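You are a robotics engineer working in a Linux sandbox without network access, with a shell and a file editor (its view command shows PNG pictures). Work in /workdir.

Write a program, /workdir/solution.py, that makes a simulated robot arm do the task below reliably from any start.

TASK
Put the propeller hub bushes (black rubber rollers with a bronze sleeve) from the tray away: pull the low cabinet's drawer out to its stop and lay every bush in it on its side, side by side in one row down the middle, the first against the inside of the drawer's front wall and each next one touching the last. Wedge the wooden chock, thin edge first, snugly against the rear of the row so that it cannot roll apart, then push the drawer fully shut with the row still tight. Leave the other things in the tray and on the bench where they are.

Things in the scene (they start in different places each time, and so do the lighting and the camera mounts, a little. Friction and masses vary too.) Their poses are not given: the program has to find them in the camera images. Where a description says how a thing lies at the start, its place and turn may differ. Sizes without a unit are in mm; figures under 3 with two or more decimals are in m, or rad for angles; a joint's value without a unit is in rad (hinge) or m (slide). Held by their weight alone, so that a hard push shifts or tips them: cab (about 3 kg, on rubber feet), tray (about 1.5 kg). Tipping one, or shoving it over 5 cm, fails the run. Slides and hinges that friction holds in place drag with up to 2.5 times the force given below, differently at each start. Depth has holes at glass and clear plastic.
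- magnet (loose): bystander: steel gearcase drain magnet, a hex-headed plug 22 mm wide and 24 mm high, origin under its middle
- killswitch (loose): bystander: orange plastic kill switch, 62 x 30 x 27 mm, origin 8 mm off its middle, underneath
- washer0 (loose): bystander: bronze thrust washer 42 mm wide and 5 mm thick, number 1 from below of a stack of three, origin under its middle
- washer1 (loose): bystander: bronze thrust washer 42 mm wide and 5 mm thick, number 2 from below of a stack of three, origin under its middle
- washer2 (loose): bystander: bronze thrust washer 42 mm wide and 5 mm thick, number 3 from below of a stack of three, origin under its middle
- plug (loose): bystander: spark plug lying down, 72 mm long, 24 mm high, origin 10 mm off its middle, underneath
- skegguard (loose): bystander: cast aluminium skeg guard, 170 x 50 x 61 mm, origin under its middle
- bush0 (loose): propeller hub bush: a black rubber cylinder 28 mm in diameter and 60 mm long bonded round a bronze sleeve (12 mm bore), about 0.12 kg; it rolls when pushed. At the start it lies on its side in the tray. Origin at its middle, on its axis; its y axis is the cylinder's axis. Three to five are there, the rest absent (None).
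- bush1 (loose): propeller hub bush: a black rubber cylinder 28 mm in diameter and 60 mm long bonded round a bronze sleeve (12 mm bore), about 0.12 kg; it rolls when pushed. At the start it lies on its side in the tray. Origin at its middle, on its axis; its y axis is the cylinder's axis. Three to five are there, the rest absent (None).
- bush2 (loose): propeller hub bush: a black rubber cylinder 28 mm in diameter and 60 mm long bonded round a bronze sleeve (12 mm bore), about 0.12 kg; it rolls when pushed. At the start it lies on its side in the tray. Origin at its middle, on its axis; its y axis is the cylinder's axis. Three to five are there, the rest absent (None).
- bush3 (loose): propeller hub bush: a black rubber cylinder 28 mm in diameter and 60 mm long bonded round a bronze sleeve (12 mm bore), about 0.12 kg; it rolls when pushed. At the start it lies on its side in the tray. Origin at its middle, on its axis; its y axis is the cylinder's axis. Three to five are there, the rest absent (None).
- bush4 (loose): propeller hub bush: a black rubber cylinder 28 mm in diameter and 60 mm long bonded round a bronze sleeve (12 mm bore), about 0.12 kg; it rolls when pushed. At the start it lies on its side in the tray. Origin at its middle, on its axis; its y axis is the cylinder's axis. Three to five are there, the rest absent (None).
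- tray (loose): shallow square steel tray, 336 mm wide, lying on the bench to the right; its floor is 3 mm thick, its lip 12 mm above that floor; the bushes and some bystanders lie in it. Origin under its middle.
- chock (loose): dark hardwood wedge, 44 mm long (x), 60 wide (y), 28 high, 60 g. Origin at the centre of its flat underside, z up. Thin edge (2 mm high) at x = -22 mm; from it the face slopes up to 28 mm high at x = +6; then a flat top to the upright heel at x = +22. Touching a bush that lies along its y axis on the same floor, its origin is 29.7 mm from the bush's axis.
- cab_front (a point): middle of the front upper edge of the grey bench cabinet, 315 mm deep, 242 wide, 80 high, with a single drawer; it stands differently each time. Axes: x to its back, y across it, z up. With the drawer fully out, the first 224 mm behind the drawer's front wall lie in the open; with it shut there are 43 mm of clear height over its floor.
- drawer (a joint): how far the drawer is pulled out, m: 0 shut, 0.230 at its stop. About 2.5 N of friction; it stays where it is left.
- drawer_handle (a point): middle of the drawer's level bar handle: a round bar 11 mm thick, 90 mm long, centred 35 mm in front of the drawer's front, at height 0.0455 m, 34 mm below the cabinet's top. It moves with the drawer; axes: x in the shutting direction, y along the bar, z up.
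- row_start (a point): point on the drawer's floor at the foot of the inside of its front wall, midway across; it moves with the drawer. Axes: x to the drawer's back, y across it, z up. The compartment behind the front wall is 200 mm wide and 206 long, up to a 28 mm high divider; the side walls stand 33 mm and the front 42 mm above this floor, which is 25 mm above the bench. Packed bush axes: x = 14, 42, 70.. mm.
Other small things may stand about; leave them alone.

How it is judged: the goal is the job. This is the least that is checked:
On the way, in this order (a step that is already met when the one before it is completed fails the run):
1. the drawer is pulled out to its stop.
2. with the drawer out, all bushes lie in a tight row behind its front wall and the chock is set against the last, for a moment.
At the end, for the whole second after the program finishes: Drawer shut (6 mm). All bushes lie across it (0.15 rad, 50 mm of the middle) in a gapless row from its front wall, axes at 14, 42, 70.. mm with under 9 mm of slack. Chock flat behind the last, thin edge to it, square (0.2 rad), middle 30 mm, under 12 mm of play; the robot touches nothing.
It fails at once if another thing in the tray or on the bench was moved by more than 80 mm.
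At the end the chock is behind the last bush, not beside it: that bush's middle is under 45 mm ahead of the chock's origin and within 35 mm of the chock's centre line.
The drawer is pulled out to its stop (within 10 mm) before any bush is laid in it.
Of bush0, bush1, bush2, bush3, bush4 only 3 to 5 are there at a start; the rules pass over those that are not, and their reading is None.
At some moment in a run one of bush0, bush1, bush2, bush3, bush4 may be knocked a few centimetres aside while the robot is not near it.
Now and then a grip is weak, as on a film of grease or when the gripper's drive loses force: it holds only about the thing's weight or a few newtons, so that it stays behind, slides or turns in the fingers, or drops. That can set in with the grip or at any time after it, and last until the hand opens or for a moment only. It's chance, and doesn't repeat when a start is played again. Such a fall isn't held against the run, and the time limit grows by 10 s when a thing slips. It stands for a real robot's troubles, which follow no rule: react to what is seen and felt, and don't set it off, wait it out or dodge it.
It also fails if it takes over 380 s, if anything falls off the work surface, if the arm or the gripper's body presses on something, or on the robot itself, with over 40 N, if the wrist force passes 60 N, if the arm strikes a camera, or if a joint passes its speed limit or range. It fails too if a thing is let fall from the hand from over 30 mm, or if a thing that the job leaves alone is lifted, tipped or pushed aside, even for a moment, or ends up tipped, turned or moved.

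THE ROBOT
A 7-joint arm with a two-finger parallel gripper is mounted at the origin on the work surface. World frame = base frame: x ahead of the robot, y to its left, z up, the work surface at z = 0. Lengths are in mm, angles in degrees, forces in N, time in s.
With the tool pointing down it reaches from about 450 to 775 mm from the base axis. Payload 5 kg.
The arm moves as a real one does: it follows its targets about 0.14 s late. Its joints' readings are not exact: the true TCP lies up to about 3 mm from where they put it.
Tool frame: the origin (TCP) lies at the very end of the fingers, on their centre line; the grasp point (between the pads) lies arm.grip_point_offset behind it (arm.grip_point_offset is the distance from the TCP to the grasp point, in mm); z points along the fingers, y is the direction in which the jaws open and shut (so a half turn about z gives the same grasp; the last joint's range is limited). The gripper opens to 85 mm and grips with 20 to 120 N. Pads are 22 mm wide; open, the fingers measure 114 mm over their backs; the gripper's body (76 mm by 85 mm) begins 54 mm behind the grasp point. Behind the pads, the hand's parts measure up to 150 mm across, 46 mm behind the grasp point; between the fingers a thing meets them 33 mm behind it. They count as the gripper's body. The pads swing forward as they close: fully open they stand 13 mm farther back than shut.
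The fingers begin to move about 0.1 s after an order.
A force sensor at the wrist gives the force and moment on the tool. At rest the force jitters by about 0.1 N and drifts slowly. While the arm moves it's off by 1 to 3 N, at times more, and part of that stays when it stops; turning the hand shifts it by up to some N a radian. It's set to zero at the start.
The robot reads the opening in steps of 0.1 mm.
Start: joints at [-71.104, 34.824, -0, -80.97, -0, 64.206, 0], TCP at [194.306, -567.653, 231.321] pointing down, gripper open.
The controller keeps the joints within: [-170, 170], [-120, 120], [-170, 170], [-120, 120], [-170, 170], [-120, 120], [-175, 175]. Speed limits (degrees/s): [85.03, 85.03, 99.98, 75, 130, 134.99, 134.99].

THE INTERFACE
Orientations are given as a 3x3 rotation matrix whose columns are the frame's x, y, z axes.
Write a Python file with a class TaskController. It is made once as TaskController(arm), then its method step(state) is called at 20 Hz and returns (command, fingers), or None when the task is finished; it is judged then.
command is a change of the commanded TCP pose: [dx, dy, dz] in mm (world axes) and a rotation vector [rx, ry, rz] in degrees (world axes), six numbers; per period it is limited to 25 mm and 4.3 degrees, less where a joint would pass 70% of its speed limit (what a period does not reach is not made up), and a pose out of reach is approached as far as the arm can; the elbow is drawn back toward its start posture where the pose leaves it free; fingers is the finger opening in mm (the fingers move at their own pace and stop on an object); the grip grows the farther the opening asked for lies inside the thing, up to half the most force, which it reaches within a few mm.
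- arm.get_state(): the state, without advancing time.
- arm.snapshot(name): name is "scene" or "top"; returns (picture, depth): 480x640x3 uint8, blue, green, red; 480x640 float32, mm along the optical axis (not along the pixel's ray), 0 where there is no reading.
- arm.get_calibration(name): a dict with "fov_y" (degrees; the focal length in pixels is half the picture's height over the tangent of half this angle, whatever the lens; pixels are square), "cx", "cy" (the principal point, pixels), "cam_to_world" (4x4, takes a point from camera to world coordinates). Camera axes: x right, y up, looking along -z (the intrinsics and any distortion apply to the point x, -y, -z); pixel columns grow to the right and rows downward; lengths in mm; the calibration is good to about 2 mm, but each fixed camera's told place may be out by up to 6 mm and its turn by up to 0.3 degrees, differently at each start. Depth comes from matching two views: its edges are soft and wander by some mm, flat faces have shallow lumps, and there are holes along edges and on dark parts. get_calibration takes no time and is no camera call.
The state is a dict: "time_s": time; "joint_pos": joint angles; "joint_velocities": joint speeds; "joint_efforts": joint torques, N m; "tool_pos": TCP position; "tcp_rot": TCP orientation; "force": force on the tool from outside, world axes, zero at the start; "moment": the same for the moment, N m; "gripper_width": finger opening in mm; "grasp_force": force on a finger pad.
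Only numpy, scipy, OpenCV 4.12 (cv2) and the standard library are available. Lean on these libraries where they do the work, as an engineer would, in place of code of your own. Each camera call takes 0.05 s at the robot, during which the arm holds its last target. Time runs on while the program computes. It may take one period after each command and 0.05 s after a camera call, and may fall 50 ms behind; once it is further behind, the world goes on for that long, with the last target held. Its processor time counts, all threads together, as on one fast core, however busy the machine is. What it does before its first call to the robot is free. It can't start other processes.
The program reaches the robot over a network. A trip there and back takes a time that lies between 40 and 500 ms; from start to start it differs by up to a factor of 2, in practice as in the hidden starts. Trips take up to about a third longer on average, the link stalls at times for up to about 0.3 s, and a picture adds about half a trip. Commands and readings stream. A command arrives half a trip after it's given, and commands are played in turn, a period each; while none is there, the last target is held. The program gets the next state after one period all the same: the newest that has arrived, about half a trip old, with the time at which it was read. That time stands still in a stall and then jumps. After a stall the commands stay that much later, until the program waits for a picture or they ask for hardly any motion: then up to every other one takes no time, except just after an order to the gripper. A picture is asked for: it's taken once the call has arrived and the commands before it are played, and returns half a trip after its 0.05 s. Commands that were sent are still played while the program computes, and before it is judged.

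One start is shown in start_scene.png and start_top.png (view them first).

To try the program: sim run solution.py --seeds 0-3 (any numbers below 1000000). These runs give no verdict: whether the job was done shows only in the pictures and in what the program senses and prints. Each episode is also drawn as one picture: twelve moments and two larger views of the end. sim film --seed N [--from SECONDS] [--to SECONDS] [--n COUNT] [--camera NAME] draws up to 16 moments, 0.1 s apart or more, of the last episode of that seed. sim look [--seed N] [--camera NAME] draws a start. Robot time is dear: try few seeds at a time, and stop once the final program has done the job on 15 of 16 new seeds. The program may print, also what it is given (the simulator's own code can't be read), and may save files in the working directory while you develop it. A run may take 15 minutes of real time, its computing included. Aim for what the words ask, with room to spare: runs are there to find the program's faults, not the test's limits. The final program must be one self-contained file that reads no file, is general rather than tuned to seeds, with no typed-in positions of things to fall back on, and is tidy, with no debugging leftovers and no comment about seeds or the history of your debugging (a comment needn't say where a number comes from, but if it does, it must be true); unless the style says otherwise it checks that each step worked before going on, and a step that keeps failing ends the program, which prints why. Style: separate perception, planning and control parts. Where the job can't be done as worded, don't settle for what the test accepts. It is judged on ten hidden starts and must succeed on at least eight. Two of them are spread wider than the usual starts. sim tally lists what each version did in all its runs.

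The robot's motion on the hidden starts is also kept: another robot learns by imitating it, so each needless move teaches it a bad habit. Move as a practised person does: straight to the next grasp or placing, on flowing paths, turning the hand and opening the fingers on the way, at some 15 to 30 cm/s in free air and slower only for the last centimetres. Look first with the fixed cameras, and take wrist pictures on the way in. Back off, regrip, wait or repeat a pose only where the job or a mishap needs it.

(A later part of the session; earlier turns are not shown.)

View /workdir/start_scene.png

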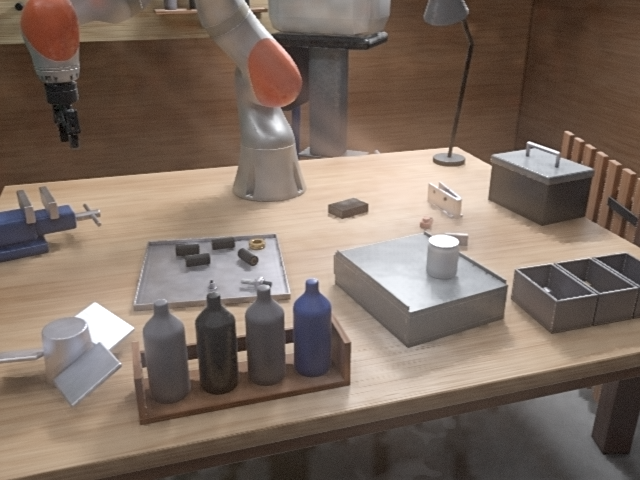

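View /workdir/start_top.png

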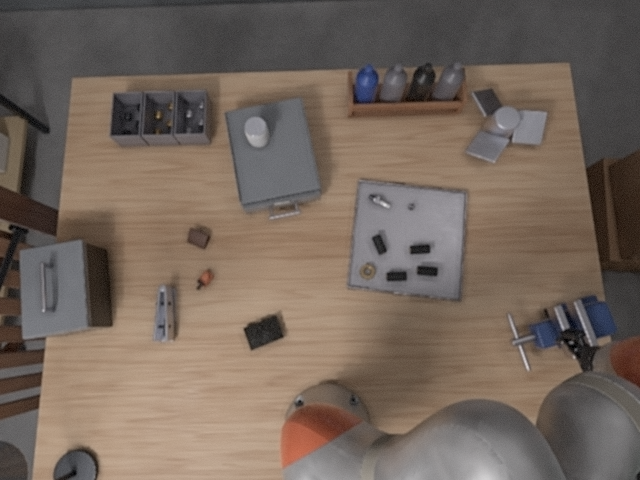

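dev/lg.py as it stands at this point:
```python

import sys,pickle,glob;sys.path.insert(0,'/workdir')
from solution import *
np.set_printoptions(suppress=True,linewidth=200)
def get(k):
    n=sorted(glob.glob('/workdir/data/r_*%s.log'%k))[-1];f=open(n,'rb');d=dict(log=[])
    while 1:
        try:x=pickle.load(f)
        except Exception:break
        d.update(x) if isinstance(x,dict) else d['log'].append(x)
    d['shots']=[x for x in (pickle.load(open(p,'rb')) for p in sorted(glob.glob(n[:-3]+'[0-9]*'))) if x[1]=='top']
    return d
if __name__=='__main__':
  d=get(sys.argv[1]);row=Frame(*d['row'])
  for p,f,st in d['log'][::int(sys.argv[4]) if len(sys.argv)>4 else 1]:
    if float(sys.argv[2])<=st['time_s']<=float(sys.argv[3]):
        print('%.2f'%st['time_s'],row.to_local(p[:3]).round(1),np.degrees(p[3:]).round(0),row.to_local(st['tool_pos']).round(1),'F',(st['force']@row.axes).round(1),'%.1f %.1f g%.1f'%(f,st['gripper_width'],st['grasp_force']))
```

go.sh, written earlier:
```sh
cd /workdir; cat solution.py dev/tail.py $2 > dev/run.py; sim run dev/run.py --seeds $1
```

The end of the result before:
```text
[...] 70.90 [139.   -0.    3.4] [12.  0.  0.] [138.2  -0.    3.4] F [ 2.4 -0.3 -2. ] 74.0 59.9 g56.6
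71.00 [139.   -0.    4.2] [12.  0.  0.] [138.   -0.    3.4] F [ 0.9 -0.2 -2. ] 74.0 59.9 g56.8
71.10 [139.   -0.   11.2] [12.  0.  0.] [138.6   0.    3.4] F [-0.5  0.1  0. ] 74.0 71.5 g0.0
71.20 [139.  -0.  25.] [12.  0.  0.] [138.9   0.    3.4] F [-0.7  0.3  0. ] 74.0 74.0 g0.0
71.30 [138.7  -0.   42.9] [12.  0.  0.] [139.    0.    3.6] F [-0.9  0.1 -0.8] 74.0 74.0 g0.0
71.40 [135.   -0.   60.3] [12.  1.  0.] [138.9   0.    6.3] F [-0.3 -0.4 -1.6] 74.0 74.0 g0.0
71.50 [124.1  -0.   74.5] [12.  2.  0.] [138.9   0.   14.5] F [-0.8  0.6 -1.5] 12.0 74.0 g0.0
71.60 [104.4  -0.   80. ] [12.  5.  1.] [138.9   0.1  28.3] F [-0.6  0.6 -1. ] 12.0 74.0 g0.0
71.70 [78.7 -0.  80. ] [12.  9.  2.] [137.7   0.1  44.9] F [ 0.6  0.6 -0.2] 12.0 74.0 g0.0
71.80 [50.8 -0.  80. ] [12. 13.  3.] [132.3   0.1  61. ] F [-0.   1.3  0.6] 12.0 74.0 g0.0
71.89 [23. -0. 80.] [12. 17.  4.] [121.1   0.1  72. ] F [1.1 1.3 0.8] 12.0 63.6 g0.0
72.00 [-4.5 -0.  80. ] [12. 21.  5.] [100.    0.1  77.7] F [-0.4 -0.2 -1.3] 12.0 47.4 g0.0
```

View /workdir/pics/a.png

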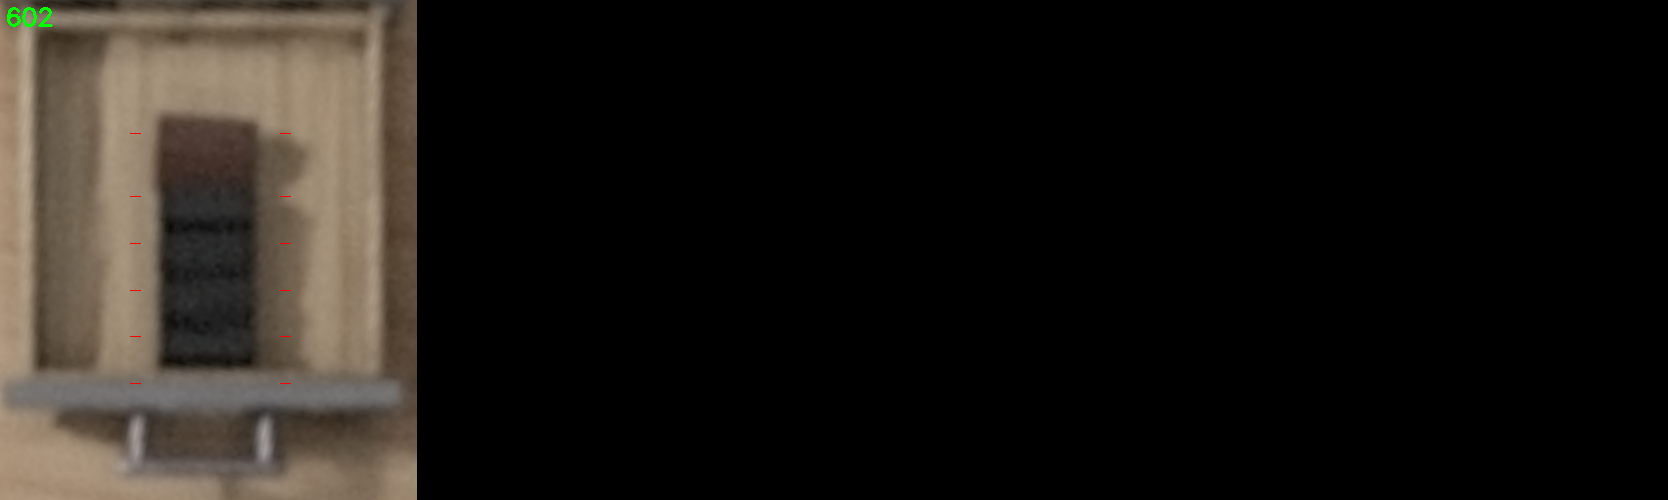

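```bash
cd /workdir/dev; cat > stress3.py <<'EOF'

_TC2=TaskController
class TaskController(_TC2):
    n=0;was=False;k=0;done=()
    def step(s,st):
        r=super().step(st)
        if r is None: return r
        h=s.hand;sc=_SC[0] if _SC else None
        if sc and h.holding and h.pose[2]>100:
            d=np.linalg.norm(h.pose[:2]-sc.row.origin[:2]-80*sc.row.axes[:2,0])
            key='c' if sc.chock is None else 'b' if sc.laid==1 else None
            if key and key not in s.done and d<(150 if key=='b' else 230):
                s.done+=(key,);s.k=5;print(' DROP',key,'%.1f'%st['time_s'])
        if s.k:
            s.k-=1;return r[0],r[1]+5
        return r
EOF
bash go.sh 1,2 "dev/audit.py dev/stress3.py"
```

```text
seed 1: stopped at 77.09 s: the force at the wrist passed 60 N (77.09 s, 0.23 s of it while the program computed)
  peaks (forces smoothed over 0.04 s; joint_speed as a share of its limit): {'wrist_N': 62.26, 'joint_speed': 0.57}
  printed:
    409568; bar 0.2; 7s out 4.1; n 5 cab 701 113 dx 1.1; 15s out 6.4;(e0.1) align -0.26 deg; DROP b 21.1
    21.9 s: a bush slipped from the fingers
     look7 laid 1 loose 3 -> 4 [179.0, 0.0, 0.0, 0.0] []
    28.0 s: a bush slipped from the fingers
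     look10 laid 1 loose 3 -> 4 [0.0, 0.0, 105.0, 0.0] []
     37s out 2.2;(e2.8) 45s out 3.4; look15 laid 3 loose 2 -> 2 [115.3, 0.0] []
    (e1.6)
     grasp [457. -94.   1.] room 2.8 76.0 [  0.   0. -13.] True
     49s down 5.8;51.7 s: missed a bush
     look18 laid 3 loose 1 -> 2 [0.0, 116.4] []
    
     grasp [451. -94.   1.] room 2.4 72.0 [  0.   0. -13.] True
     57s down 5.6;59.0 s: missed a bush
     look21 laid 3 loose 1 -> 2 [0.0, 117.6] []
    
     grasp [451. -94.   1.] room 2.6 76.0 [  0.   0. -13.] True
     64s down MISS 23.5; 73s out 3.7;(e1.3)
     grasp [ 473. -210.   13.] room 6.5 43.2 [ 4.  0. -4.] False
seed 2: ran (61.38 s, 0.27 s of it while the program computed)
  peaks (forces smoothed over 0.04 s; joint_speed as a share of its limit): {'wrist_N': 16.9, 'joint_speed': 0.57}
  printed:
    409487; bar -2.6; 7s out 6.7; n 4 cab 650 103 dx -1.2; 15s out 3.0;(e3.5) align 0.05 deg; DROP b 21.4
    22.2 s: a bush slipped from the fingers
     look7 laid 1 loose 2 -> 3 [331.8, 0.0, 0.0] []
     30s out 1.7;(e3.3) 39s out 0.9;(e4.1)
     grasp [507. -64.   6.] room 6.5 43.2 [-0.  0. -8.] False
    42.8 s: a bush has to be set aside first
     52s out -1.2;(e6.2) DROP c 56.6
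    57.3 s: the chock slipped from the fingers
    Stopped: there is no room for the fingers round the chock.
     peaks [9, 8, 7, 7, 8]
seed 1 drawn, picture: /workdir/pics/film_35_1.png
seed 2 drawn, picture: /workdir/pics/film_35_2.png
2 run
```

```bash
cd /workdir/dev; python3 lg.py 409568 74.5 78 1 | cut -c1-150; cat t6.py
```

View /workdir/pics/film_35_1.png

View /workdir/pics/film_35_2.png

```text
74.57 [99.3  0.   6. ] [17.  0.  0.] [99.3  0.   2.5] F [ 1.3  2.2 -0. ] 76.0 76.0 g0.0
74.62 [99.3  0.  10.3] [17.  0.  0.] [99.3 -0.   2.5] F [ 1.3  2.3 -0.1] 76.0 76.0 g0.0
74.67 [99.3  0.  16.4] [17.  0.  0.] [99.3 -0.   2.5] F [1.3 2.3 0.1] 76.0 76.0 g0.0
74.72 [99.3  0.  24.2] [17.  0.  0.] [99.3  0.   2.5] F [1.2 2.2 0.2] 76.0 76.0 g0.0
74.78 [99.3  0.  33.1] [17.  0.  0.] [99.3  0.   2.6] F [ 1.3  2.5 -0.2] 76.0 76.0 g0.0
74.82 [99.1 -0.2 42.1] [17.  0.  0.] [99.3  0.1  2.8] F [ 1.2  2.4 -0.5] 76.0 76.0 g0.0
74.88 [98.3 -1.4 50.9] [17.  0.  0.] [99.2  0.1  4. ] F [ 1.5  2.6 -1.1] 76.0 76.0 g0.0
74.92 [96.5 -3.7 59.3] [17.  0.  0.] [99.2  0.   6.4] F [ 1.4  2.8 -0.2] 76.0 76.0 g0.0
74.97 [93.6 -7.5 66.9] [17.  0.  0.] [99.1  0.1 10.2] F [ 1.5  3.8 -1.4] 76.0 76.0 g0.0
75.03 [ 89.3 -13.1  73. ] [17.  0.  0.] [99.2  0.1 15.5] F [ 0.6  3.7 -1. ] 43.2 76.0 g0.0
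75.08 [ 83.2 -21.1  77.6] [17.  0.  0.] [99.2  0.  22.3] F [ 0.5  2.  -0.8] 43.2 76.0 g0.0
75.12 [ 75.6 -31.   79.8] [17.  0.  0.] [99.2 -0.1 30. ] F [ 1.7  3.1 -0.2] 43.2 76.0 g0.0
75.17 [ 67.1 -42.1  80. ] [18.  0.  0.] [98.9 -0.5 38.3] F [ 1.3  3.4 -0.8] 43.2 76.0 g0.0
75.22 [ 58.7 -53.1  80. ] [18.  0.  0.] [98.1 -1.7 46.7] F [1.6 3.7 0.7] 43.2 76.0 g0.0
75.28 [ 50.2 -64.2  80. ] [18.  0.  0.] [96.4 -3.9 54.8] F [2.8 3.7 1. ] 43.2 76.0 g0.0
75.33 [ 41.7 -75.3  80. ] [19.  0.  0.] [93.8 -7.4 62.3] F [2.  3.9 0.6] 43.2 75.5 g0.0
75.38 [ 33.3 -86.3  80. ] [19.  0.  0.] [ 89.9 -12.6  68.6] F [2.1 4.2 0.3] 43.2 69.1 g0.0
75.42 [ 24.8 -97.4  80. ] [19.  0.  0.] [ 84.6 -19.8  73.4] F [2.3 3.8 0.8] 43.2 62.0 g0.0
75.47 [  16.4 -108.5   80. ] [20.  0.  0.] [ 78.  -28.6  76.4] F [2.2 3.5 1. ] 43.2 54.7 g0.0
75.53 [   7.9 -119.5   80. ] [20.  0.  0.] [ 70.6 -38.4  78.2] F [1.  2.9 1.4] 43.2 47.1 g0.0
75.58 [  -0.6 -130.6   80. ] [20.  0.  0.] [ 62.6 -48.9  79.1] F [1.2 2.2 0.9] 43.2 43.3 g0.0
75.62 [  -9.  -141.7   80. ] [21.  0.  0.] [ 54.4 -59.7  79.5] F [1.3 2.6 0.9] 43.2 43.2 g0.0
75.67 [ -17.5 -152.7   80. ] [21.  0.  0.] [ 47.5 -68.7  79.7] F [2.9 2.6 0.3] 43.2 43.2 g0.0
75.72 [ -26.  -163.8   80. ] [21.  0.  0.] [ 37.7 -81.6  79.9] F [2.  2.8 1.6] 43.2 43.2 g0.0
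75.78 [ -34.4 -174.9   80. ] [22.  0.  0.] [ 29.3 -92.6  79.9] F [1.2 4.1 1.3] 43.2 43.2 g0.0
75.83 [ -42.9 -185.9   80. ] [22.  0.  0.] [  20.8 -103.6   80. ] F [1.6 2.4 1. ] 43.2 43.2 g0.0
75.88 [ -51.4 -197.    80. ] [22.  0.  0.] [  12.4 -114.7   80. ] F [ 1.4  3.4 -0.4] 43.2 43.2 g0.0
75.92 [ -59.8 -208.1   80. ] [23.  0.  0.] [   3.9 -125.7   80. ] F [ 2.3  3.2 -1.2] 43.2 43.2 g0.0
75.97 [ -68.1 -218.8   79.1] [23.  0.  0.] [  -4.6 -136.8   80. ] F [ 1.1  3.7 -0.2] 43.2 43.2 g0.0
76.02 [ -75.1 -228.    75.8] [23.  0.  0.] [ -11.6 -146.    80. ] F [-0.1  3.9 -0.1] 43.2 43.2 g0.0
76.08 [ -80.3 -234.9   70.4] [24.  0.  0.] [ -21.5 -158.9   80. ] F [ 0.5  2.1 -0.4] 43.2 43.2 g0.0
76.12 [ -83.9 -239.6   63.7] [24.  0.  0.] [ -29.9 -169.9   80. ] F [0.5 3.6 1.4] 43.2 43.2 g0.0
76.17 [ -86.4 -242.8   55.7] [24.  0.  0.] [ -38.4 -181.    80. ] F [1.5 3.1 0.2] 43.2 43.2 g0.0
76.22 [ -87.7 -244.5   47. ] [24.  0.  0.] [ -45.4 -190.2   80. ] F [0.2 3.5 0.2] 43.2 43.2 g0.0
76.28 [ -88.2 -245.2   38.1] [24.  0.  0.] [ -55.1 -203.    79.6] F [0.7 2.9 1.7] 43.2 43.2 g0.0
76.33 [ -88.3 -245.3   29.3] [24.  0.  0.] [ -63.  -213.3   78.2] F [0.6 1.6 1.9] 43.2 43.2 g0.0
76.38 [ -88.3 -245.3   21.8] [24.  0.  0.] [ -70.  -222.3   75.4] F [-0.4  1.7  0.7] 43.2 43.2 g0.0
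76.42 [ -88.3 -245.3   16. ] [24.  0.  0.] [ -75.7 -229.7   70.9] F [0.4 1.5 1.4] 43.2 43.2 g0.0
76.47 [ -88.3 -245.3   12. ] [24.  0.  0.] [ -80.1 -235.4   65. ] F [-0.5  1.2  1.3] 43.2 43.2 g0.0
76.53 [ -88.3 -245.3    8.5] [24.  0.  0.] [ -83.3 -239.5   58. ] F [0.2 1.6 1.8] 43.2 43.2 g0.0
76.58 [ -88.3 -245.3    5. ] [24.  0.  0.] [ -85.4 -242.1   50.2] F [0.4 2.1 0.8] 43.2 43.2 g0.0
76.62 [ -88.3 -245.3    1.5] [24.  0.  0.] [ -86.5 -243.5   43.3] F [ 0.1  2.7 -0.1] 43.2 43.2 g0.0
76.67 [ -88.3 -245.3   -1.9] [24.  0.  0.] [ -87.4 -244.5   33.8] F [ 0.1  1.7 -0.7] 43.2 43.2 g0.0
76.72 [ -88.3 -245.3   -5.4] [24.  0.  0.] [ -87.9 -244.9   26.6] F [ 0.5  2.2 -1.4] 43.2 43.2 g0.0
76.77 [ -88.3 -245.3   -8.9] [24.  0.  0.] [ -88.1 -245.    21.4] F [ 1.   2.8 -0.9] 43.2 43.2 g0.0
76.83 [ -88.3 -245.3  -11.5] [24.  0.  0.] [ -88.2 -245.1   15.4] F [ 1.5  2.3 -0.3] 43.2 43.2 g0.0
76.88 [ -88.3 -245.3  -12.3] [24.  0.  0.] [ -88.2 -245.2   11.1] F [ 1.7  2.3 -0. ] 43.2 43.2 g0.0
76.92 [ -88.3 -245.3  -11.6] [24.  0.  0.] [ -88.2 -245.3    7.9] F [1.9 2.4 0.7] 26.1 43.2 g0.0
76.97 [ -88.3 -245.3  -11.6] [24.  0.  0.] [ -88.3 -245.3    3.5] F [ 1.5  2.7 -0.5] 26.1 43.2 g0.0
from lg import *
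from t5 import draw
class A:
    def __init__(s,d):s.d=d;s.i=-1
    def get_calibration(s,n):return s.d['cal']
    def snapshot(s,n):s.i+=1;p,z=s.d['shots'][s.i][2];return p,np.float32(z)/10
def replay(d,show):
    import time
    a=A(d);sc=Scene(a);sc.row=Frame(*d['row']);ims=[]
    while a.i+1<len(d['shots']):
        t=time.process_time();sc._update();t=time.process_time()-t;sc.align();v=sc.view
        print(a.i,'t=%.1f'%d['log'][min(d['shots'][a.i][0],len(d['log'])-1)][2]['time_s'],'%.3f'%t,sc.laid,[(round(b.x,1),round(b.y,1),round(np.degrees(b.yaw)),round(fit_bush(v,b)[1],2)) for b in sc.loose])
        if a.i in show:
            k=3;im=d['shots'][a.i][2][0].copy();m=sc._dark();im[m]=im[m]+(40,0,0);im=cv2.resize(im,None,fx=k,fy=k,interpolation=cv2.INTER_CUBIC)
            for b in sc.loose:draw(sc,v,b.to_world(BUSH_SHAPE),im,k,(0,255,0))
            for i in range(sc.laid):draw(sc,v,sc.slot(i).to_world(BUSH_SHAPE),im,k,(0,255,255))
            ims.append(im[140*k:330*k,190*k:510*k])
    if len(ims)%2:ims.append(ims[0]*0)
    if ims:cv2.imwrite('../pics/a.png',np.vstack([np.hstack(ims[i:i+2]) for i in range(0,len(ims),2)]))
    return sc
if __name__=='__main__': replay(get(sys.argv[1]),[int(x) for x in sys.argv[2:]])
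```

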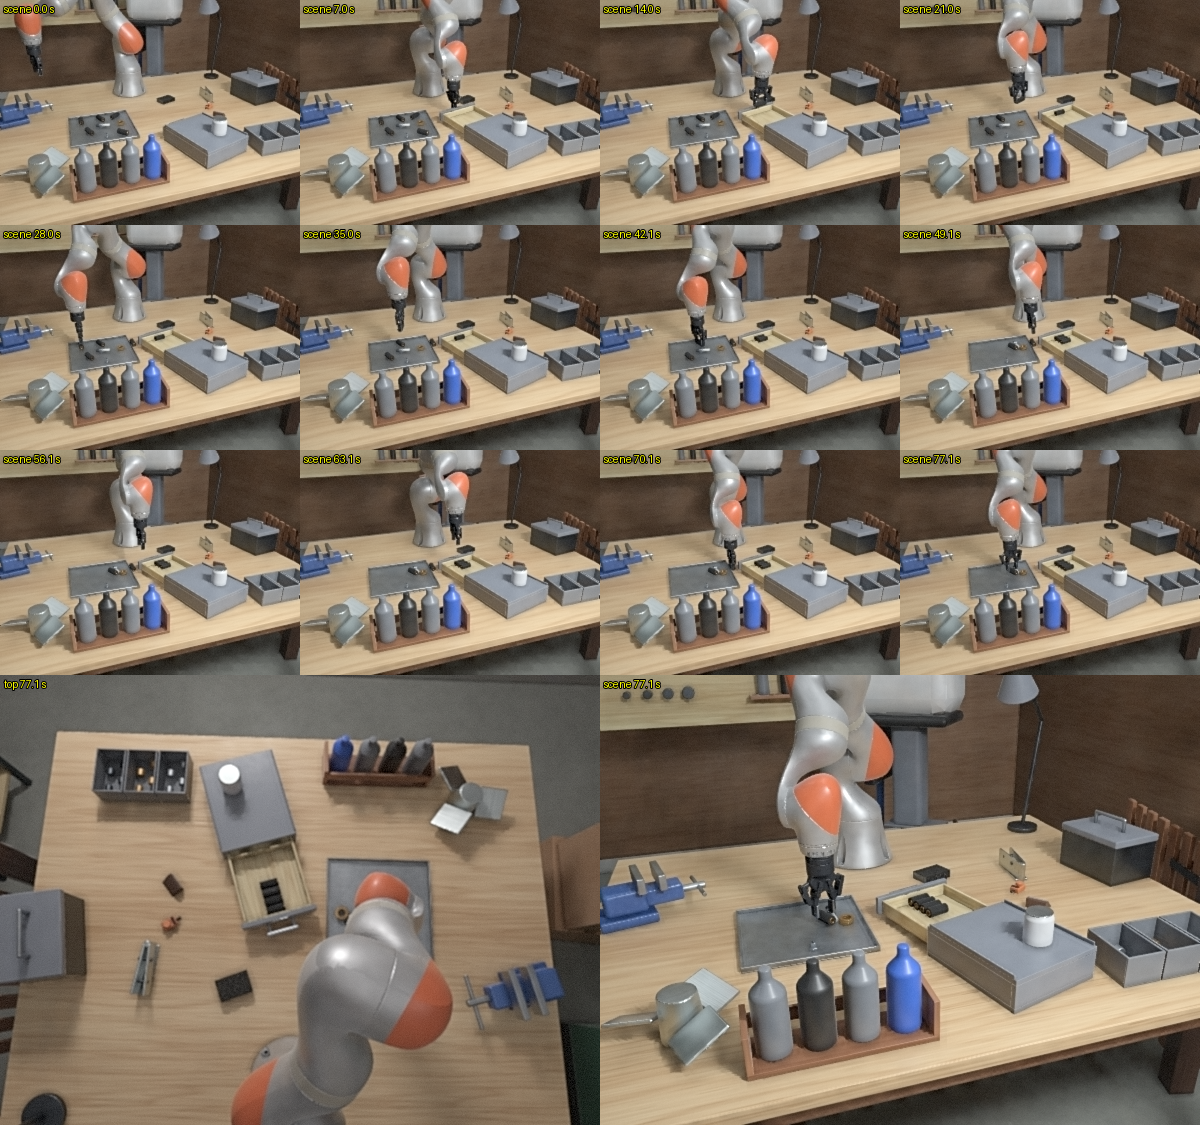

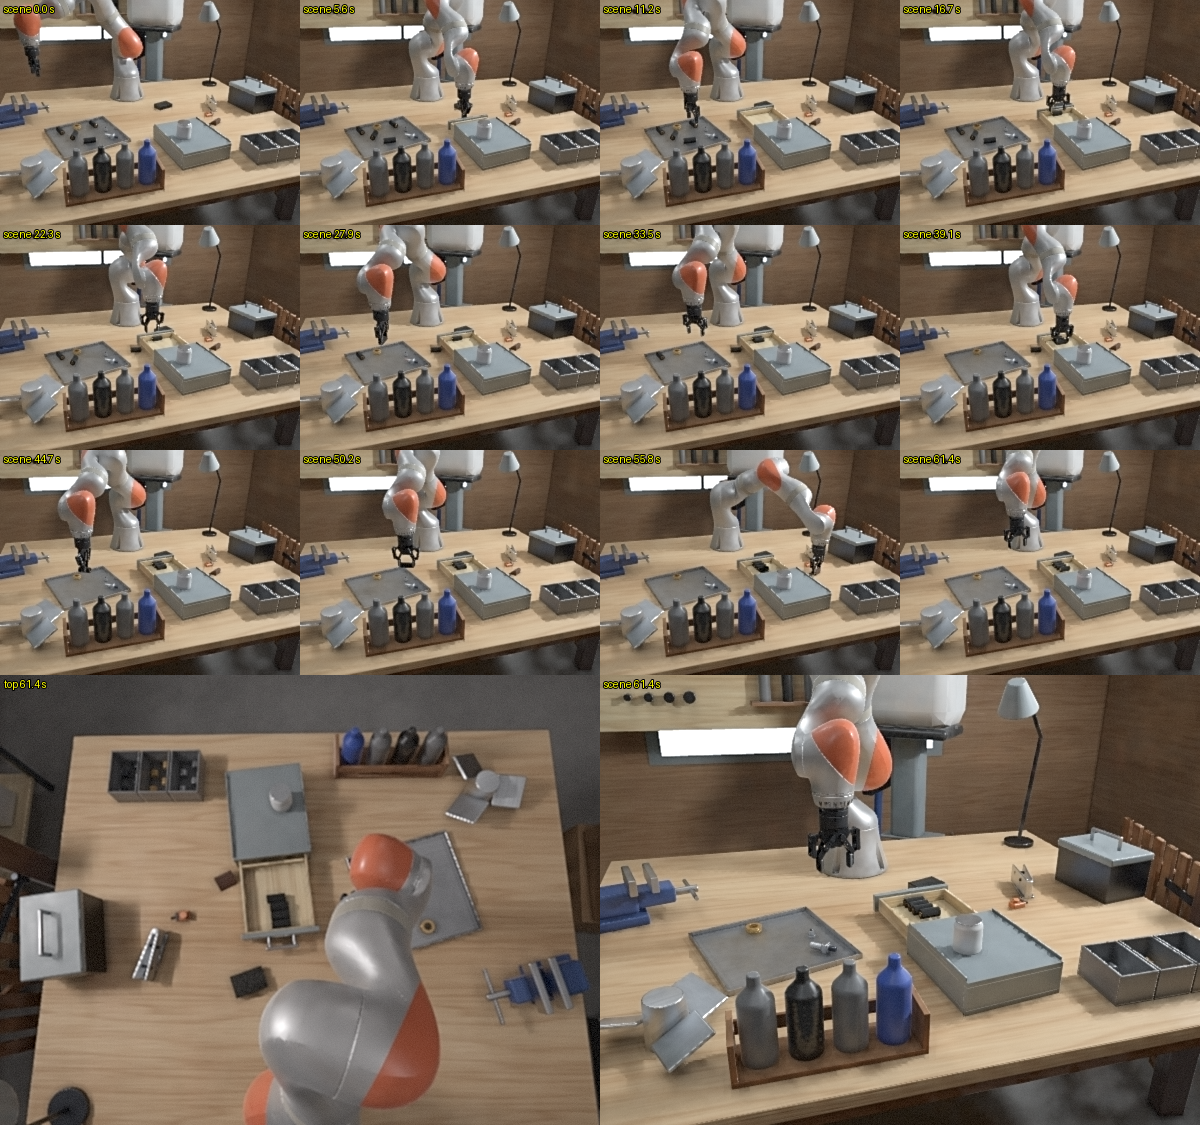

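```bash
cd /workdir/dev; python3 t6.py 409568 11 13 15 21 23 2>&1 | tail -30; cp ../pics/a.png ../pics/b.png; python3 t6.py 409487 11 12 13 14 15 16 | tail -12
```

View /workdir/pics/b.png

View /workdir/pics/a.png

```text
3 t=8.8 0.046 0 [(np.float64(614.6), np.float64(-180.0), -46, np.float64(0.75)), (np.float64(552.4), np.float64(-339.6), -70, np.float64(0.67)), (np.float64(416.0), np.float64(-264.8), -67, np.float64(0.75)), (np.float64(409.5), np.float64(-369.4), 90, np.float64(0.72)), (np.float64(408.6), np.float64(-180.7), 41, np.float64(0.46))]
4 t=11.6 0.025 0 [(np.float64(614.6), np.float64(-180.0), -46, np.float64(0.07)), (np.float64(552.4), np.float64(-339.6), -70, np.float64(0.47)), (np.float64(416.0), np.float64(-264.8), -67, np.float64(0.11)), (np.float64(409.5), np.float64(-369.4), 90, np.float64(0.26)), (np.float64(408.6), np.float64(-180.7), 41, np.float64(0.02))]
5 t=16.8 0.031 0 [(np.float64(552.4), np.float64(-339.6), -70, np.float64(0.73)), (np.float64(416.0), np.float64(-264.8), -67, np.float64(0.74)), (np.float64(409.5), np.float64(-369.4), 90, np.float64(0.66)), (np.float64(408.6), np.float64(-180.7), 41, np.float64(0.44))]
6 t=19.5 0.026 1 [(np.float64(550.9), np.float64(-342.1), -70, np.float64(0.7)), (np.float64(414.8), np.float64(-266.6), -67, np.float64(0.07)), (np.float64(407.9), np.float64(-371.2), 90, np.float64(0.13)), (np.float64(407.8), np.float64(-182.5), 40, np.float64(0.18))]
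7 t=23.8 0.060 1 [(np.float64(458.6), np.float64(-92.9), 89, np.float64(0.8)), (np.float64(550.9), np.float64(-342.1), -70, np.float64(0.28)), (np.float64(414.8), np.float64(-266.6), -67, np.float64(0.31)), (np.float64(407.9), np.float64(-371.2), 90, np.float64(0.05))]
8 t=23.8 0.027 1 [(np.float64(458.6), np.float64(-92.9), 89, np.float64(0.78)), (np.float64(550.9), np.float64(-342.1), -70, np.float64(0.35)), (np.float64(414.8), np.float64(-266.6), -67, np.float64(0.1)), (np.float64(407.9), np.float64(-371.2), 90, np.float64(0.07))]
9 t=26.7 0.034 1 [(np.float64(458.6), np.float64(-92.9), 89, np.float64(0.68)), (np.float64(550.9), np.float64(-342.1), -70, np.float64(0.78)), (np.float64(414.8), np.float64(-266.6), -67, np.float64(0.85)), (np.float64(407.9), np.float64(-371.2), 90, np.float64(0.15))]
10 t=30.1 0.070 1 [(np.float64(550.9), np.float64(-342.1), -70, np.float64(0.68)), (np.float64(414.8), np.float64(-266.6), -67, np.float64(0.9)), (np.float64(402.7), np.float64(-370.8), 91, np.float64(0.67)), (np.float64(458.6), np.float64(-92.9), 89, np.float64(0.0))]
11 t=30.1 0.033 1 [(np.float64(550.9), np.float64(-342.1), -70, np.float64(0.68)), (np.float64(414.8), np.float64(-266.6), -67, np.float64(0.77)), (np.float64(402.7), np.float64(-370.8), 91, np.float64(0.84)), (np.float64(458.6), np.float64(-92.9), 89, np.float64(0.0))]
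12 t=33.2 0.035 1 [(np.float64(550.9), np.float64(-342.1), -70, np.float64(0.73)), (np.float64(414.8), np.float64(-266.6), -67, np.float64(0.74)), (np.float64(458.6), np.float64(-92.9), 89, np.float64(0.77)), (np.float64(402.7), np.float64(-370.8), 91, np.float64(0.16))]
13 t=38.2 0.065 1 [(np.float64(550.9), np.float64(-342.1), -70, np.float64(0.78)), (np.float64(414.8), np.float64(-266.6), -67, np.float64(0.7)), (np.float64(458.6), np.float64(-92.9), 89, np.float64(0.45))]
14 t=41.3 0.063 2 [(np.float64(550.9), np.float64(-342.1), -70, np.float64(0.52)), (np.float64(414.8), np.float64(-266.6), -67, np.float64(0.07)), (np.float64(458.6), np.float64(-92.9), 89, np.float64(0.73))]
15 t=46.3 0.059 2 [(np.float64(475.0), np.float64(-207.2), -66, np.float64(0.62)), (np.float64(458.6), np.float64(-92.9), 89, np.float64(0.18))]
16 t=46.3 0.026 2 [(np.float64(475.0), np.float64(-207.2), -66, np.float64(0.65)), (np.float64(458.6), np.float64(-92.9), 89, np.float64(0.15))]
17 t=51.3 0.024 3 [(np.float64(475.0), np.float64(-207.2), -66, np.float64(0.2)), (np.float64(458.6), np.float64(-92.9), 89, np.float64(0.18))]
18 t=54.0 0.066 3 [(np.float64(475.0), np.float64(-207.2), -66, np.float64(0.67)), (np.float64(452.4), np.float64(-92.8), 89, np.float64(0.77))]
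19 t=54.0 0.030 3 [(np.float64(475.0), np.float64(-207.2), -66, np.float64(0.65)), (np.float64(452.4), np.float64(-92.8), 89, np.float64(0.73))]
20 t=58.6 0.023 3 [(np.float64(475.0), np.float64(-207.2), -66, np.float64(0.25)), (np.float64(452.4), np.float64(-92.8), 89, np.float64(0.0))]
21 t=61.3 0.067 3 [(np.float64(475.0), np.float64(-207.2), -66, np.float64(0.58)), (np.float64(446.7), np.float64(-93.0), 90, np.float64(0.6))]
22 t=61.3 0.033 3 [(np.float64(475.0), np.float64(-207.2), -66, np.float64(0.63)), (np.float64(446.7), np.float64(-93.0), 90, np.float64(0.75))]
23 t=69.3 0.023 3 [(np.float64(475.0), np.float64(-207.2), -66, np.float64(0.22)), (np.float64(446.7), np.float64(-93.0), 90, np.float64(0.1))]
24 t=74.2 0.026 3 [(np.float64(475.0), np.float64(-207.2), -66, np.float64(0.7)), (np.float64(446.7), np.float64(-93.0), 90, np.float64(0.27))]
8 t=24.1 0.026 1 [(np.float64(504.2), np.float64(-64.0), -7, np.float64(0.42)), (np.float64(546.8), np.float64(-392.9), 71, np.float64(0.07)), (np.float64(476.9), np.float64(-460.1), -70, np.float64(0.21))]
9 t=26.5 0.063 1 [(np.float64(503.1), np.float64(-63.1), -13, np.float64(0.6)), (np.float64(546.8), np.float64(-392.9), 71, np.float64(0.21)), (np.float64(476.9), np.float64(-460.1), -70, np.float64(0.17))]
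10 t=31.2 0.066 1 [(np.float64(476.9), np.float64(-460.1), -70, np.float64(0.59)), (np.float64(504.9), np.float64(-63.4), -7, np.float64(0.62))]
11 t=34.9 0.027 2 [(np.float64(504.9), np.float64(-63.4), -7, np.float64(0.82)), (np.float64(476.9), np.float64(-460.1), -70, np.float64(0.06))]
12 t=39.7 0.062 2 [(np.float64(504.9), np.float64(-63.4), -7, np.float64(0.35))]
13 t=42.5 0.025 3 [(np.float64(504.9), np.float64(-63.4), -7, np.float64(0.13))]
14 t=45.6 0.023 3 []
15 t=48.5 0.024 3 []
16 t=52.5 0.025 3 []
17 t=55.3 0.022 4 []
18 t=59.4 0.061 4 []
19 t=59.4 0.062 4 []
```

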